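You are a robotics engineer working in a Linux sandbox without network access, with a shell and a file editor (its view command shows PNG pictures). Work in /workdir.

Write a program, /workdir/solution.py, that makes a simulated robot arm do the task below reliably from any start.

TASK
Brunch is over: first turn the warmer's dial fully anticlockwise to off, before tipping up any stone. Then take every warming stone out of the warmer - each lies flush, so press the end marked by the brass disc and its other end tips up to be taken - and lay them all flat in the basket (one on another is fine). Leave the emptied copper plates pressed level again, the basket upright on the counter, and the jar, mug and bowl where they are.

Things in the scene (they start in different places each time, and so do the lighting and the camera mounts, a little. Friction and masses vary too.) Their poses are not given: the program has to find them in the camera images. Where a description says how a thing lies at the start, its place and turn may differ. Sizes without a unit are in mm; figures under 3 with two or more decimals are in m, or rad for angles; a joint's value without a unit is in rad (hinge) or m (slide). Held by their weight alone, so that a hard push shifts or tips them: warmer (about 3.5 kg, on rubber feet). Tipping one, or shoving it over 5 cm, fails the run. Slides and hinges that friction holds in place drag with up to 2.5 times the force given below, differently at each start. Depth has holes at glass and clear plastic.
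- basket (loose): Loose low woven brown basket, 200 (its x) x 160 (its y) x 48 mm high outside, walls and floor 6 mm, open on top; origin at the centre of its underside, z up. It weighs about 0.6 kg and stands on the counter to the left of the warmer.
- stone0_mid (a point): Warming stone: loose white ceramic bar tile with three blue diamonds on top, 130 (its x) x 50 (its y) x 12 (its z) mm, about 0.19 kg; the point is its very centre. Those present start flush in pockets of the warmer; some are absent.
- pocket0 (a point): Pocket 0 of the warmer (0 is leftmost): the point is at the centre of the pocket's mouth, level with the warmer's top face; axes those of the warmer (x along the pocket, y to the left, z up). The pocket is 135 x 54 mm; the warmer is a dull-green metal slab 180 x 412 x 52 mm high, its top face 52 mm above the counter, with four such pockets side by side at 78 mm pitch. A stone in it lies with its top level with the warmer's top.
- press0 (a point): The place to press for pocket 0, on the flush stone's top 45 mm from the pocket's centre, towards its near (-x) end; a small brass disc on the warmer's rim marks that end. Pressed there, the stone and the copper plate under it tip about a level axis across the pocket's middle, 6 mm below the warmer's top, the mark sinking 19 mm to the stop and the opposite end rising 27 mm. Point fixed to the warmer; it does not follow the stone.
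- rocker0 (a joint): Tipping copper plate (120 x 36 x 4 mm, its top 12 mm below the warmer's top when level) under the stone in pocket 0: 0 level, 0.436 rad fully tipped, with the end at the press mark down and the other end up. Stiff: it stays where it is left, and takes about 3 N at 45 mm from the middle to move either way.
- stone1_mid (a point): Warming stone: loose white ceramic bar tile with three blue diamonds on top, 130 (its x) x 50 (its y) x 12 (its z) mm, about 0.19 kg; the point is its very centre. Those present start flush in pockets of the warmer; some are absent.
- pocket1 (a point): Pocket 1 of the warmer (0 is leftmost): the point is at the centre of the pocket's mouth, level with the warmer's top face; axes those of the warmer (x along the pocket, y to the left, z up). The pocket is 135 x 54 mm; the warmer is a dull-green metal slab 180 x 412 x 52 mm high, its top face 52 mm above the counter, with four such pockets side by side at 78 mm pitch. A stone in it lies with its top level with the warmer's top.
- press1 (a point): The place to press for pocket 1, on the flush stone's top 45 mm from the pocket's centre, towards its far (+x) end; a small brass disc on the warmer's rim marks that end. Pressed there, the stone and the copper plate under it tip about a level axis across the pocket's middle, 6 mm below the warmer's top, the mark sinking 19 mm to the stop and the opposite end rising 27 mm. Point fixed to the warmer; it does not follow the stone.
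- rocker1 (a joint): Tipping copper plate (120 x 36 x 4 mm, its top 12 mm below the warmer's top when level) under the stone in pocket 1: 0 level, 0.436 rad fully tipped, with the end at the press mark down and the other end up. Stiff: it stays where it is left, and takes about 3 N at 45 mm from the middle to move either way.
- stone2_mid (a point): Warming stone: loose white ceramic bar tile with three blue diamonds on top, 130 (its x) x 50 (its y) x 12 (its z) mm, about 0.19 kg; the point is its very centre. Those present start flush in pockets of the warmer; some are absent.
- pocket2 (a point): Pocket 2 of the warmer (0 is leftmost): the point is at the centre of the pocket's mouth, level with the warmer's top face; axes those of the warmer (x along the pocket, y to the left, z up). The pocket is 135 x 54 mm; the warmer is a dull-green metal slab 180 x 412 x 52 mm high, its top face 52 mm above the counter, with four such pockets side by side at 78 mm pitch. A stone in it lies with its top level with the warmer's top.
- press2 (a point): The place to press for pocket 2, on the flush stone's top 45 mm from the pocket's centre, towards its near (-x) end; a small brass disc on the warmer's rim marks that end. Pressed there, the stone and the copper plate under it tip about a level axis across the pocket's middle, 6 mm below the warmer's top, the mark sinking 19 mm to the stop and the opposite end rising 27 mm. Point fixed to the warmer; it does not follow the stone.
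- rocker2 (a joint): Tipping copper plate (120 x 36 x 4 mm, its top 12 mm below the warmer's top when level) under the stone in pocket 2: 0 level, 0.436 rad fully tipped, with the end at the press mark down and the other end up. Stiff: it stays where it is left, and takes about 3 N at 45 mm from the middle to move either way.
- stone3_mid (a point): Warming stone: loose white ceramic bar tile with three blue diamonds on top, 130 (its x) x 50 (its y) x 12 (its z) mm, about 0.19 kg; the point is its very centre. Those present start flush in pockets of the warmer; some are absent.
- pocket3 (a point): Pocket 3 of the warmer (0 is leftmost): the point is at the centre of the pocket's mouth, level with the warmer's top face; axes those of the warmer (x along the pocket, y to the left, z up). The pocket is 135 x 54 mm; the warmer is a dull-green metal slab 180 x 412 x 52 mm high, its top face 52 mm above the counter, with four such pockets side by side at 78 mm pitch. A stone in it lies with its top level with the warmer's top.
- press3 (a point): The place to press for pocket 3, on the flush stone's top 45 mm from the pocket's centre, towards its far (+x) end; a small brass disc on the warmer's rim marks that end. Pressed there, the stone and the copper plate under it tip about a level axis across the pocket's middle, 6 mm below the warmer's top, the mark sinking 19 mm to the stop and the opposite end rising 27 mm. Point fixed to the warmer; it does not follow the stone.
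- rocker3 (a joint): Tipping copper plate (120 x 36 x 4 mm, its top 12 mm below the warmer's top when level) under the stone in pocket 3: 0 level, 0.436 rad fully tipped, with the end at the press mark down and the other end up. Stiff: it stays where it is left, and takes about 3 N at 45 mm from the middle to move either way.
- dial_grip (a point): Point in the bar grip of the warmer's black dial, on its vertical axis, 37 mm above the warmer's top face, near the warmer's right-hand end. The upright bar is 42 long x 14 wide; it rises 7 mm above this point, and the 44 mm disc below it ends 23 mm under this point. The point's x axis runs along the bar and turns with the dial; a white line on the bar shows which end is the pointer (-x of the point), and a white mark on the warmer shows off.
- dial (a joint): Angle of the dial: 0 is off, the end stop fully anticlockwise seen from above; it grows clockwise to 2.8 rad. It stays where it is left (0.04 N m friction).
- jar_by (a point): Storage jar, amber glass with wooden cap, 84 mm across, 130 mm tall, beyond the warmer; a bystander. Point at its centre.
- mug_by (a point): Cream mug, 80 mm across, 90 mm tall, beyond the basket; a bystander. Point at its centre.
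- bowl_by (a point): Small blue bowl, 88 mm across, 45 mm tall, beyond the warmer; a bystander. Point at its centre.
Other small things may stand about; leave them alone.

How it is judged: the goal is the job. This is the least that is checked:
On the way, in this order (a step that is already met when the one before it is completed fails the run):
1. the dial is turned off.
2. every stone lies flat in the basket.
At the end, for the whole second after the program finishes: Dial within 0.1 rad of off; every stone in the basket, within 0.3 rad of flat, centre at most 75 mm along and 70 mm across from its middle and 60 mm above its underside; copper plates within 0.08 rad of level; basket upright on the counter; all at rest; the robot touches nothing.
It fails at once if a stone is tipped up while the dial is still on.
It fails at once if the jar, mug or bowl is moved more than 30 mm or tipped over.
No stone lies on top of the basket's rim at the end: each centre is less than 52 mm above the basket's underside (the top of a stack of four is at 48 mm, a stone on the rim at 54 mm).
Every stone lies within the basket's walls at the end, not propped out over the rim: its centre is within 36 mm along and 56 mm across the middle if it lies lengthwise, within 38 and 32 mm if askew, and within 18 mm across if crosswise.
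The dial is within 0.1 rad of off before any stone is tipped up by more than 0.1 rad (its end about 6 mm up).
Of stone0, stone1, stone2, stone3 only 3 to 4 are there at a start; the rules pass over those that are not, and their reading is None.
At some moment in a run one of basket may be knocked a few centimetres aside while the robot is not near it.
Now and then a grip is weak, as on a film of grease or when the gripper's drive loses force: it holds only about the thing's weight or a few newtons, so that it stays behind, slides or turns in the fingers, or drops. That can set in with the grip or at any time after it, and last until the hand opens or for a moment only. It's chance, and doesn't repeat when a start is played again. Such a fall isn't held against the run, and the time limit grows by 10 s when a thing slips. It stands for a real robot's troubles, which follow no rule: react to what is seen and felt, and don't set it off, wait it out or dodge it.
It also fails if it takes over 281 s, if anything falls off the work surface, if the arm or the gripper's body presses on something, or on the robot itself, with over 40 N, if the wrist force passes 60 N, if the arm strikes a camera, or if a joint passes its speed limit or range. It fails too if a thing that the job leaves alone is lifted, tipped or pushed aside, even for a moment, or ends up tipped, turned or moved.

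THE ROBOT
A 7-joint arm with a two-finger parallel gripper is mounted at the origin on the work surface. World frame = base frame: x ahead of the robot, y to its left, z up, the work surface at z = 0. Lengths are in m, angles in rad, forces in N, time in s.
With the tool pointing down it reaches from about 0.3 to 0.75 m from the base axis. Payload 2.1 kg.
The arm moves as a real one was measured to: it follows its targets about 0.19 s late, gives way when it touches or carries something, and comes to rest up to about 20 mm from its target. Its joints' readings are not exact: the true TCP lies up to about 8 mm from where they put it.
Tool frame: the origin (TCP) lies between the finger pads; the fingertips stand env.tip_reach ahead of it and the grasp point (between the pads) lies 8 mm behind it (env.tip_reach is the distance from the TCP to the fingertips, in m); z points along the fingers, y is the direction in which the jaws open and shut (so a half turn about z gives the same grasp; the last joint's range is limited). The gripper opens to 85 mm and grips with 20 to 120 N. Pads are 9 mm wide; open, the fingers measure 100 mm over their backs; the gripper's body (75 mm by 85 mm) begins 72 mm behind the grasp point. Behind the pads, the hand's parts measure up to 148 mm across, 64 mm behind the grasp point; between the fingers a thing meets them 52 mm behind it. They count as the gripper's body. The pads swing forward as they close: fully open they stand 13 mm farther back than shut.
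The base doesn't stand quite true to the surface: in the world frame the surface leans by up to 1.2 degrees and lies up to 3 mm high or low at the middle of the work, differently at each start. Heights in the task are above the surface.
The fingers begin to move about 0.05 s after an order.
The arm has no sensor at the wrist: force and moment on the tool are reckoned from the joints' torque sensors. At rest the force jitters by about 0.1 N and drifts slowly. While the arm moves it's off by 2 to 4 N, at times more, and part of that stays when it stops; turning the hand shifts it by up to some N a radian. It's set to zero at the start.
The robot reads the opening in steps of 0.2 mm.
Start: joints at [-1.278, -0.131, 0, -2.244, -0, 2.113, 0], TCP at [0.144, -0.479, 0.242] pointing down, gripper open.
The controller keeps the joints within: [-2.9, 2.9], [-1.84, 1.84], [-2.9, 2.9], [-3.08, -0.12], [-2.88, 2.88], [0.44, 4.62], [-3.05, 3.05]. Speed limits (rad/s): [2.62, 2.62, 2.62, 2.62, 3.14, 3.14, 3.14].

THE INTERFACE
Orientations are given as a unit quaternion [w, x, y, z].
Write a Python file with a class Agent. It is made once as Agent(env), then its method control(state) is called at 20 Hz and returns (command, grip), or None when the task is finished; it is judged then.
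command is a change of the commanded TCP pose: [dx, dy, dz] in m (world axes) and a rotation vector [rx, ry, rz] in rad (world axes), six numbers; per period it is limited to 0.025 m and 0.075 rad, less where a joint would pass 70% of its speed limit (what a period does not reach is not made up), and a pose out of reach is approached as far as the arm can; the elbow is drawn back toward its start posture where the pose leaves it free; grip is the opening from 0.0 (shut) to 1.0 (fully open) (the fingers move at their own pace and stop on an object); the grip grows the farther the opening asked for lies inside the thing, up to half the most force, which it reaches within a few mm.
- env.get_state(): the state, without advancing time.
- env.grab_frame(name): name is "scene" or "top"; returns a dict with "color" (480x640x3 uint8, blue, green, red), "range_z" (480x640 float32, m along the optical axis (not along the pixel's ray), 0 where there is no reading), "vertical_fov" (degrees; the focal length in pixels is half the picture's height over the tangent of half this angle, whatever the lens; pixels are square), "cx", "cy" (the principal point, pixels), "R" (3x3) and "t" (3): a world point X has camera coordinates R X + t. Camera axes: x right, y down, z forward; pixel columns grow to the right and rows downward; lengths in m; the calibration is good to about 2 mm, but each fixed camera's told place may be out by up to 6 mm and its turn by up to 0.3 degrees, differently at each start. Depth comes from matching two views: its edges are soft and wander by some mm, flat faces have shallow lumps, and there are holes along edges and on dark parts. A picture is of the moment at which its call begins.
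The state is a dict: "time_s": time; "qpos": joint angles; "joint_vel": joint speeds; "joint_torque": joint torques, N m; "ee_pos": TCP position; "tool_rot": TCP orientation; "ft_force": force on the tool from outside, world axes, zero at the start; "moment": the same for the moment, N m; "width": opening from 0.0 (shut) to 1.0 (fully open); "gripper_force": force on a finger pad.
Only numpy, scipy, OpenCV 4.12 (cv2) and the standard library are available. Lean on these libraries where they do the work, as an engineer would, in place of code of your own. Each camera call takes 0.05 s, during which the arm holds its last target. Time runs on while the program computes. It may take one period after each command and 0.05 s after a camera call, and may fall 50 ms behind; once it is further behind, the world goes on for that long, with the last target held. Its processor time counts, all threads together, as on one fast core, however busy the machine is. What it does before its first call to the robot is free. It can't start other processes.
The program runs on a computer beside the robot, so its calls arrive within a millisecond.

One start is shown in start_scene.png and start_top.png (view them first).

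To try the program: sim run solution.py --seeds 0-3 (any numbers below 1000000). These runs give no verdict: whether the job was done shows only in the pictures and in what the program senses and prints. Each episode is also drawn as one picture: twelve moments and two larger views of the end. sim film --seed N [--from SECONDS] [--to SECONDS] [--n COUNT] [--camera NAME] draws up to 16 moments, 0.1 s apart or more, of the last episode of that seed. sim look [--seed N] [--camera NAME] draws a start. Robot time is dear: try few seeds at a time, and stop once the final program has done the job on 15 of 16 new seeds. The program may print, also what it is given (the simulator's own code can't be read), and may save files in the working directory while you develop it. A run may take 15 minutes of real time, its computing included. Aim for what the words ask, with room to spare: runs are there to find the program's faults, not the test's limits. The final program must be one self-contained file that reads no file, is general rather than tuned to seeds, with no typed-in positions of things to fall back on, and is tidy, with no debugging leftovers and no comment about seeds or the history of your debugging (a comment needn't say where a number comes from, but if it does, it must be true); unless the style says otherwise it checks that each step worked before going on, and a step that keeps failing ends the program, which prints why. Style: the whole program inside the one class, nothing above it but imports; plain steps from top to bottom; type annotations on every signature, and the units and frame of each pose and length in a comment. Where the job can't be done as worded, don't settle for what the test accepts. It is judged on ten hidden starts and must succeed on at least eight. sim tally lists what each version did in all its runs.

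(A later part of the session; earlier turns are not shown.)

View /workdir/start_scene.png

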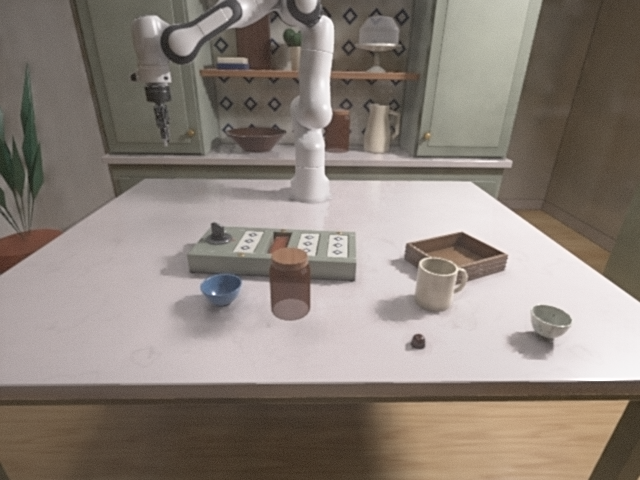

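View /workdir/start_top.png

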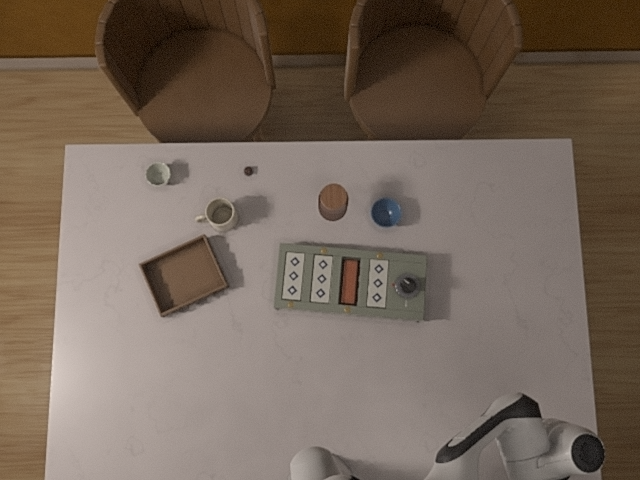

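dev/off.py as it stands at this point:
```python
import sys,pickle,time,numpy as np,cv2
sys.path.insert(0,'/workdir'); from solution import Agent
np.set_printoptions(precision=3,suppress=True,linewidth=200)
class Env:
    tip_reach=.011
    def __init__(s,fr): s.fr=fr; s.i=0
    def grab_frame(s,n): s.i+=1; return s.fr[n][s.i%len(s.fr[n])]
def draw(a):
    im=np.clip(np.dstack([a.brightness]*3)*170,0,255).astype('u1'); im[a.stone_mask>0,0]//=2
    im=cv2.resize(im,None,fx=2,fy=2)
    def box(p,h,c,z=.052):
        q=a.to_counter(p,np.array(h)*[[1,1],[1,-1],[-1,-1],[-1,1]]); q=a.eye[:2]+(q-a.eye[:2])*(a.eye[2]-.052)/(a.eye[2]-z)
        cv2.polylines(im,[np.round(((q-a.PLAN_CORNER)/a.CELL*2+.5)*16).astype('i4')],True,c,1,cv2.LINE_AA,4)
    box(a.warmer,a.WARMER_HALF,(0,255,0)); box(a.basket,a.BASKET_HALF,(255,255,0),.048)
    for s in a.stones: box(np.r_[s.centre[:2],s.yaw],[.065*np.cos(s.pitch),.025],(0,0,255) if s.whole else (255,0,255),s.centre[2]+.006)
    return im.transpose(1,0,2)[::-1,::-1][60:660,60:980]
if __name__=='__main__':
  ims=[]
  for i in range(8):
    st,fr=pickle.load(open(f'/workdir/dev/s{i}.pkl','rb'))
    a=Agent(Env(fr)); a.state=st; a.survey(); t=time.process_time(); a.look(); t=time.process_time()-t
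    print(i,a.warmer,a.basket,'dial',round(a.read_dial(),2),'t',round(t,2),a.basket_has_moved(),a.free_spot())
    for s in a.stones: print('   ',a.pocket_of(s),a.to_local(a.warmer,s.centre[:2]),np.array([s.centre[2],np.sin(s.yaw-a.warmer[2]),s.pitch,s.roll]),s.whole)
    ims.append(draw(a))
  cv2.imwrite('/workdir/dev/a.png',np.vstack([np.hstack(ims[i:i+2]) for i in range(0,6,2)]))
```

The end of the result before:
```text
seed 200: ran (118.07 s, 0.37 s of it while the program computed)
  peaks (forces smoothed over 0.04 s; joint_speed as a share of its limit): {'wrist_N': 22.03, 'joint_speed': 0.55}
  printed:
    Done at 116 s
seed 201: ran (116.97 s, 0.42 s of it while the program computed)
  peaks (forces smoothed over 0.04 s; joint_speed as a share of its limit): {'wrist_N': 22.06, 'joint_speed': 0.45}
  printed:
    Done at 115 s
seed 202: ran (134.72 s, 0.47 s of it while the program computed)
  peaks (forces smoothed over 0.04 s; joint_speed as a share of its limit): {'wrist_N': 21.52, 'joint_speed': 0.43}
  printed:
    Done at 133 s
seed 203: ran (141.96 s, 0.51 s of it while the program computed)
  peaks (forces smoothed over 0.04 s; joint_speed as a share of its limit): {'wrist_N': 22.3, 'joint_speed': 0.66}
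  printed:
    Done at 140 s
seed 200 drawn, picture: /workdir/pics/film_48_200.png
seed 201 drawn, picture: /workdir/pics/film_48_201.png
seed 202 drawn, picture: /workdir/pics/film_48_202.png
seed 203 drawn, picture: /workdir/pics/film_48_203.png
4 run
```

```bash
cd /workdir && cat > dev/ends.py <<'E'
import sys,glob,cv2,numpy as np,os
ims=[cv2.imread(max(glob.glob(f'/workdir/pics/film_*_{s}.png'),key=os.path.getmtime)) for s in sys.argv[1:]]
rows=[]
for s,im in zip(sys.argv[1:],ims):
    r=np.hstack([cv2.resize(im[775:1095,100:520],None,fx=1.5,fy=1.5,interpolation=2),cv2.resize(im[790:1030,720:1180],None,fx=2,fy=2,interpolation=2),cv2.resize(im[57:177,60:290],None,fx=2,fy=2,interpolation=2).repeat(1,0).tolist() and np.pad(cv2.resize(im[57:177,60:290],None,fx=2,fy=2,interpolation=2),((0,240),(0,0),(0,0)))])
    cv2.putText(r,s,(5,25),0,.8,(0,255,255),2); rows.append(r)
cv2.imwrite('/workdir/dev/a.png',np.vstack(rows))
E
python3 dev/ends.py 200 201 202 203
```

View /workdir/dev/a.png

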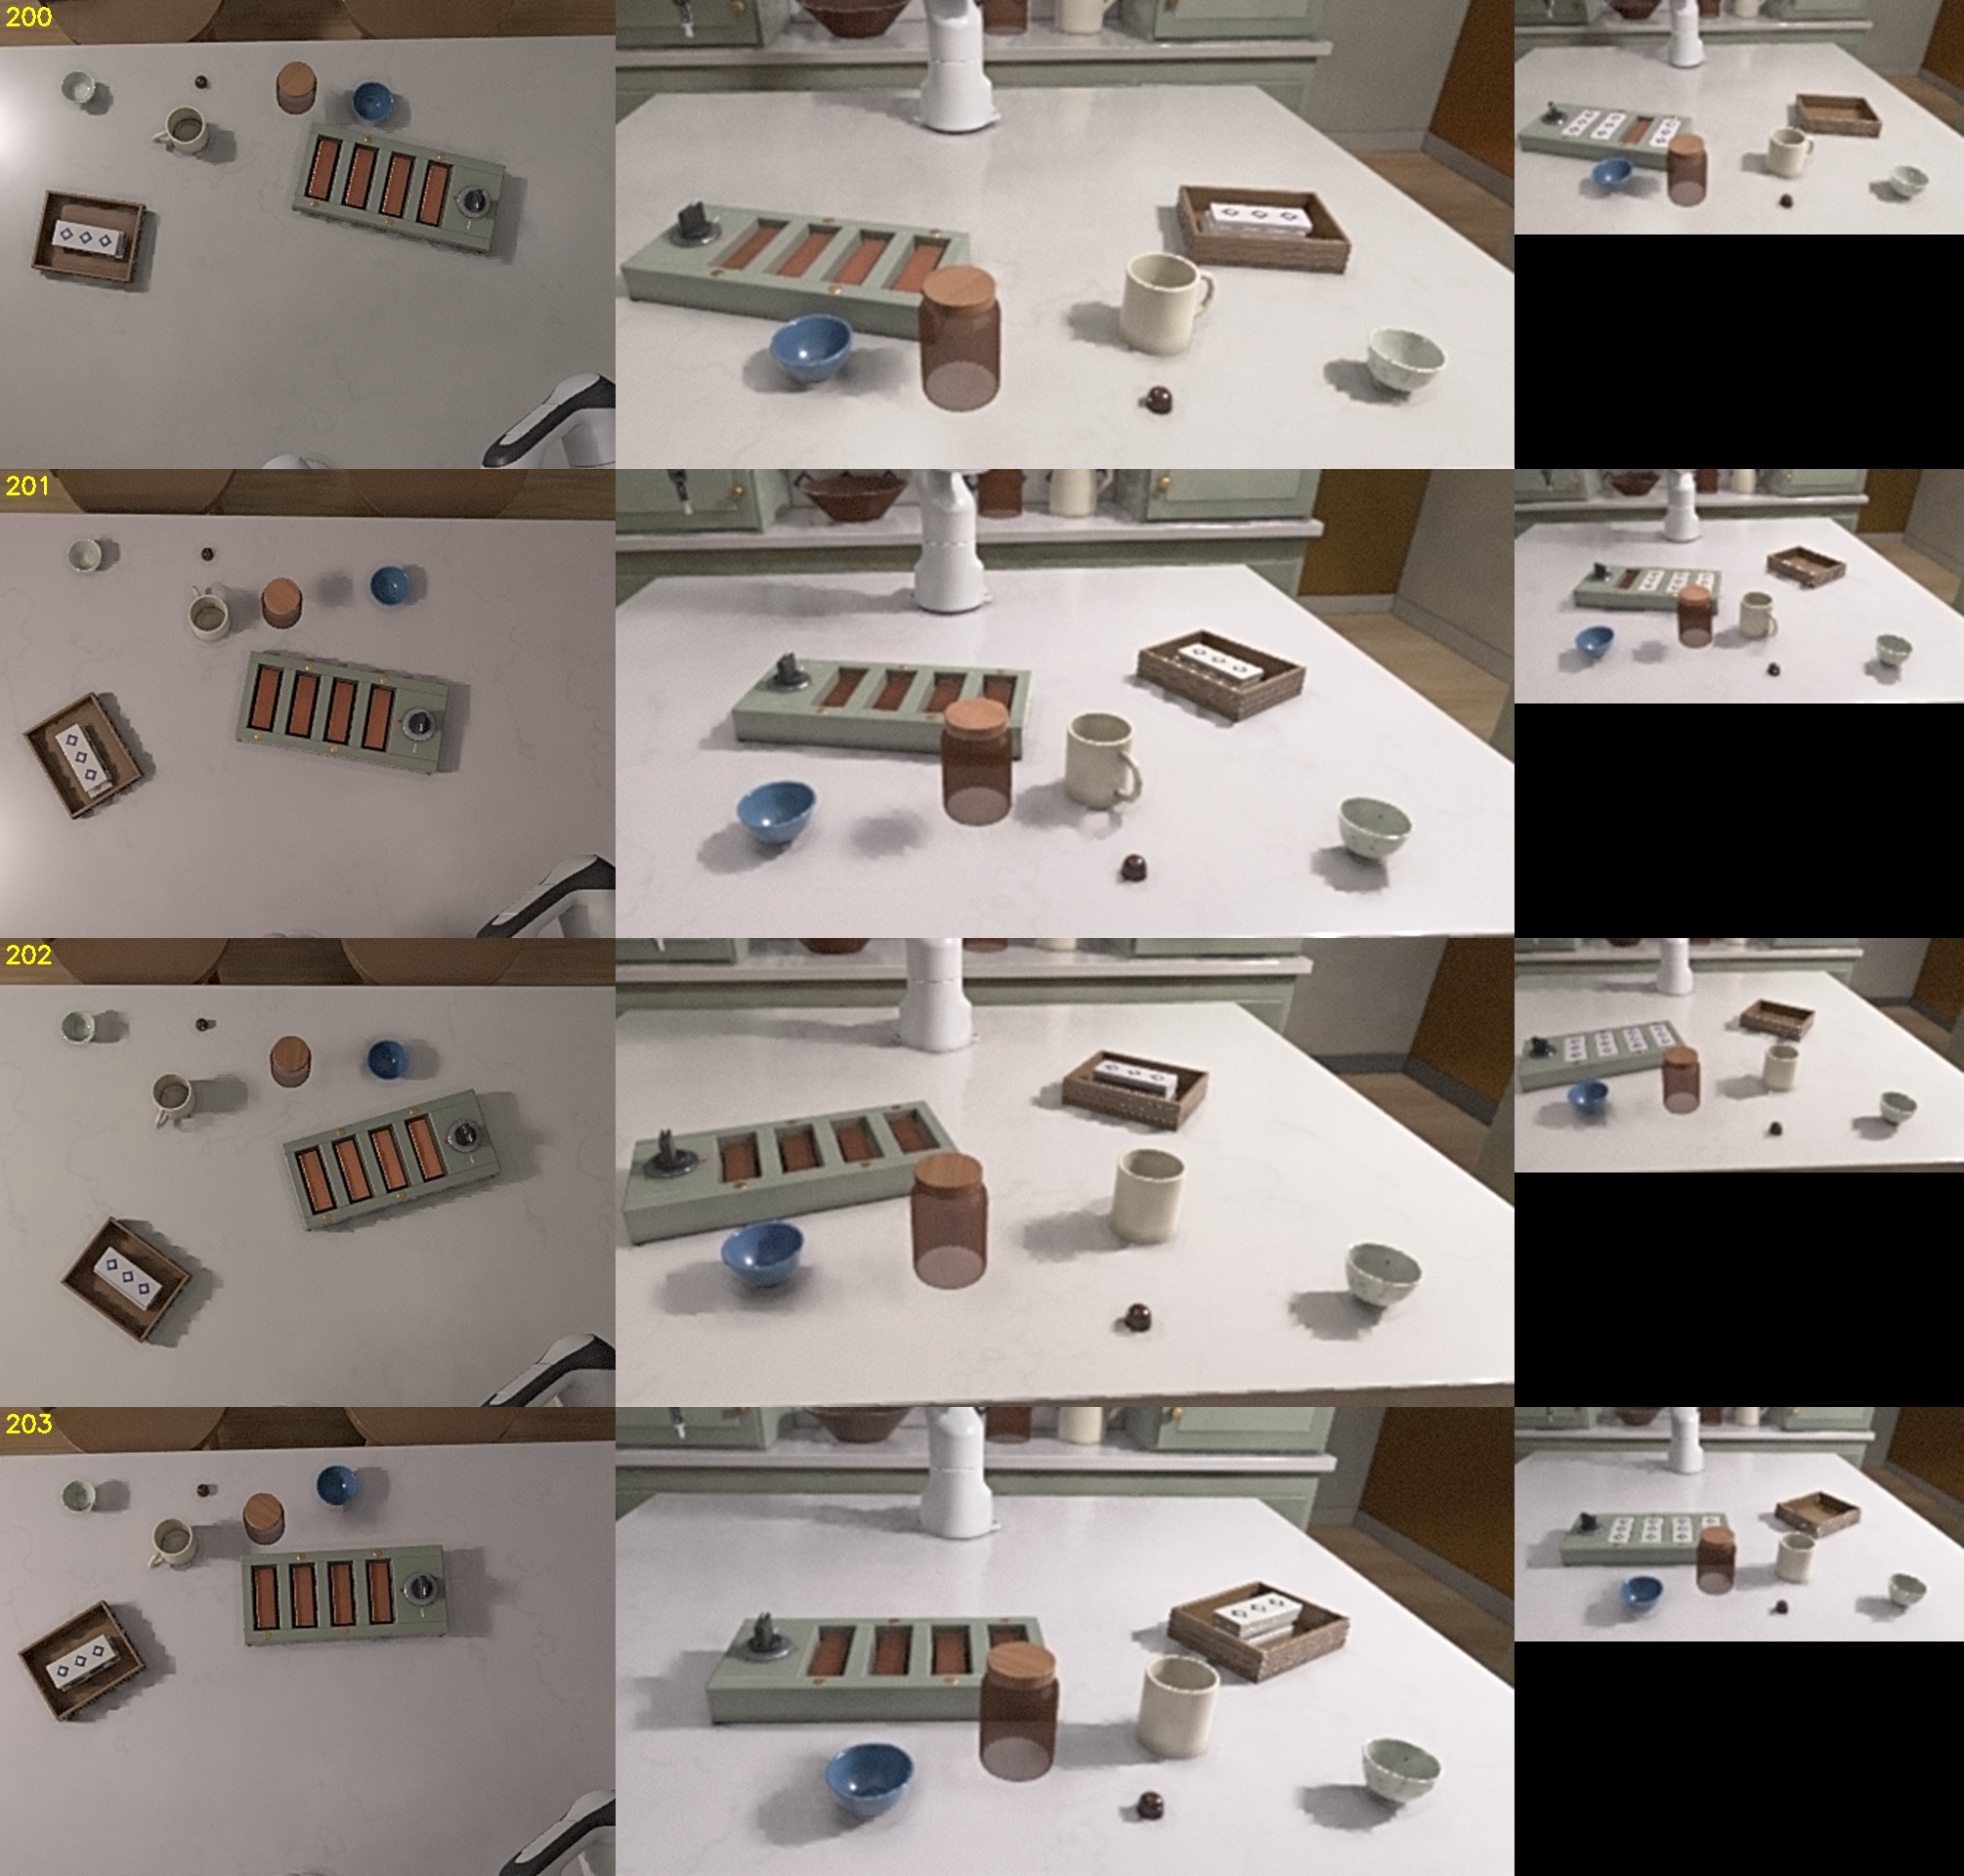

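```bash
cd /workdir && sim run solution.py --seeds 204-207 2>&1 | tail -60; python3 dev/ends.py 204 205 206 207
```

View /workdir/dev/a.png

```text
seed 204: ran (143.27 s, 0.62 s of it while the program computed)
  peaks (forces smoothed over 0.04 s; joint_speed as a share of its limit): {'wrist_N': 22.27, 'joint_speed': 0.67}
  printed:
    The basket has moved by 65 s
    Done at 141 s
seed 205: ran (177.58 s, 0.98 s of it while the program computed)
  peaks (forces smoothed over 0.04 s; joint_speed as a share of its limit): {'wrist_N': 21.28, 'joint_speed': 0.56}
  printed:
    Setback at 27 s in turning the dial off: the pointer is not at the off mark
    Setback at 36 s in turning the dial off: the jaws did not close firmly on the bar
    Setback at 46 s in turning the dial off: the jaws did not close firmly on the bar
    Done at 176 s
seed 206: ran (163.39 s, 0.29 s of it while the program computed)
  peaks (forces smoothed over 0.04 s; joint_speed as a share of its limit): {'wrist_N': 21.87, 'joint_speed': 0.5}
  printed:
    Setback at 61 s in moving a stone: the stone is not in the jaws, which are 0 mm apart
    Setback at 117 s in moving a stone: the stone is not in the jaws, which are 0 mm apart
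    Done at 162 s
seed 207: ran (133.09 s, 0.34 s of it while the program computed)
  peaks (forces smoothed over 0.04 s; joint_speed as a share of its limit): {'wrist_N': 22.17, 'joint_speed': 0.51}
  printed:
    Setback at 48 s in moving a stone: the stone hung at 0.65 rad in the fingers and was laid on the counter
    Done at 131 s
seed 204 drawn, picture: /workdir/pics/film_52_204.png
seed 205 drawn, picture: /workdir/pics/film_52_205.png
seed 206 drawn, picture: /workdir/pics/film_52_206.png
seed 207 drawn, picture: /workdir/pics/film_52_207.png
4 run
```

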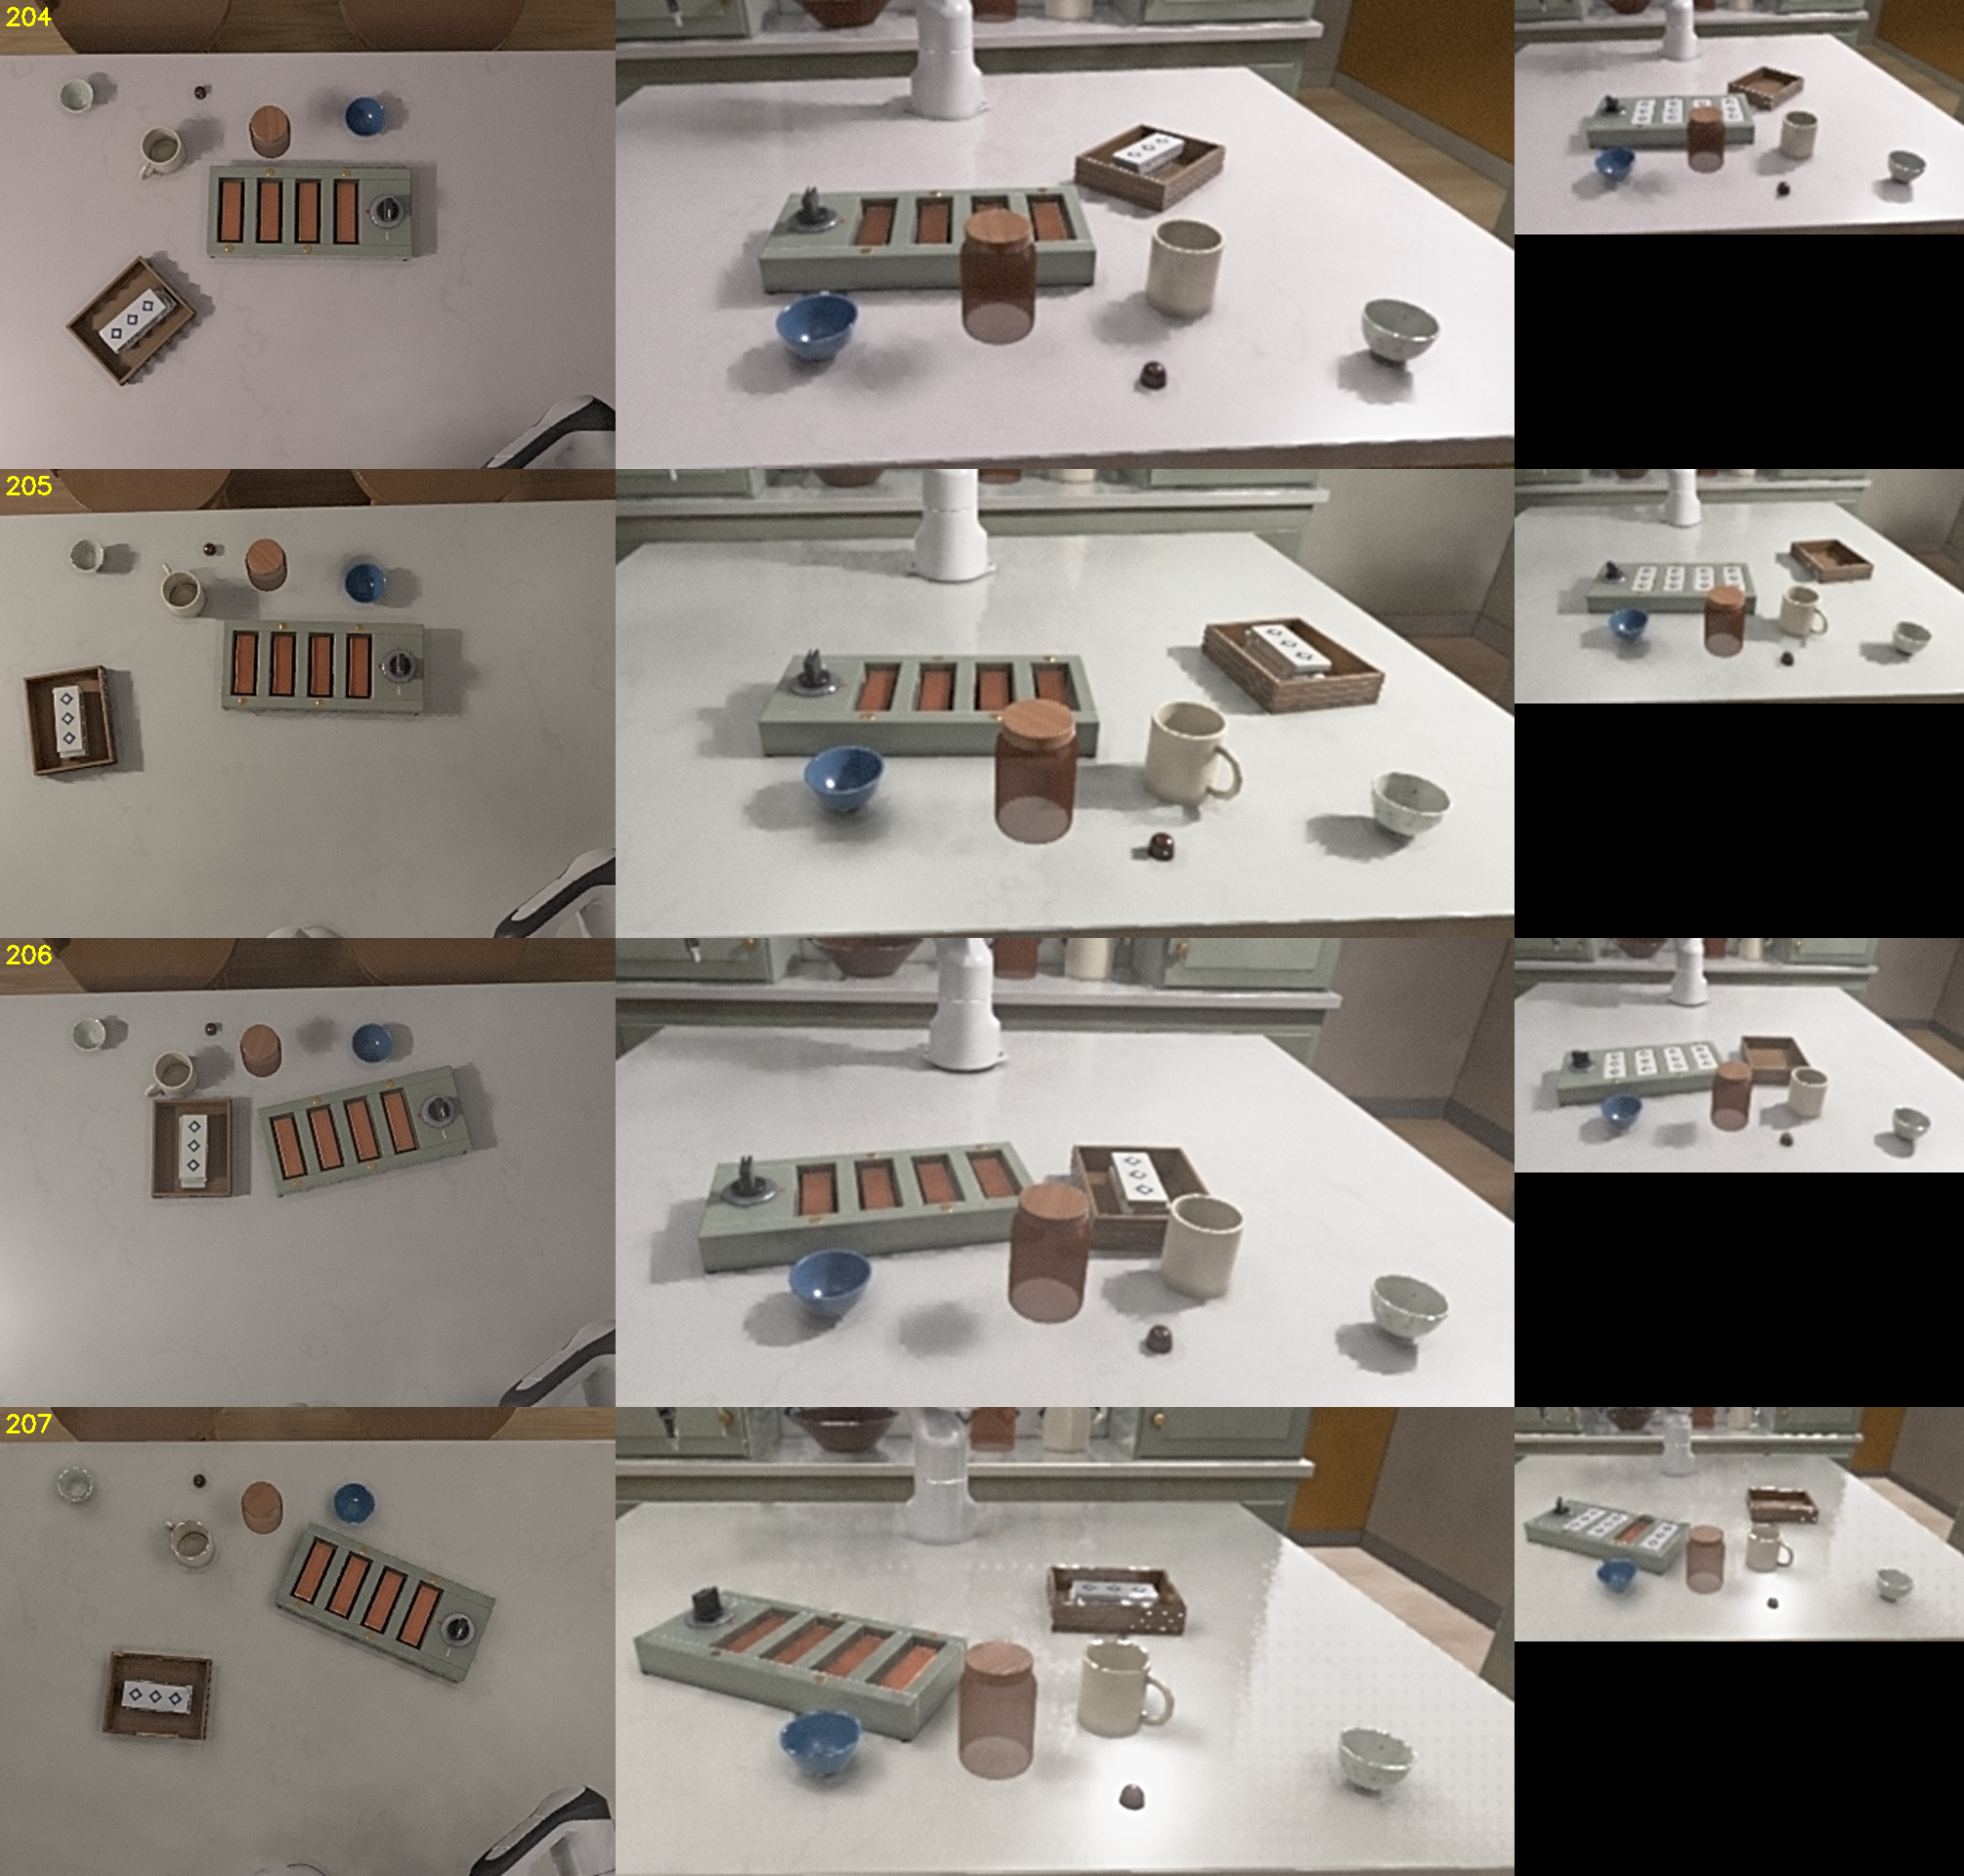

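```bash
cd /workdir && sim film --seed 205 --from 17 --to 62 --n 16 --camera top
```

```text
picture: /workdir/pics/part_2_205.png
```

View /workdir/pics/part_2_205.png

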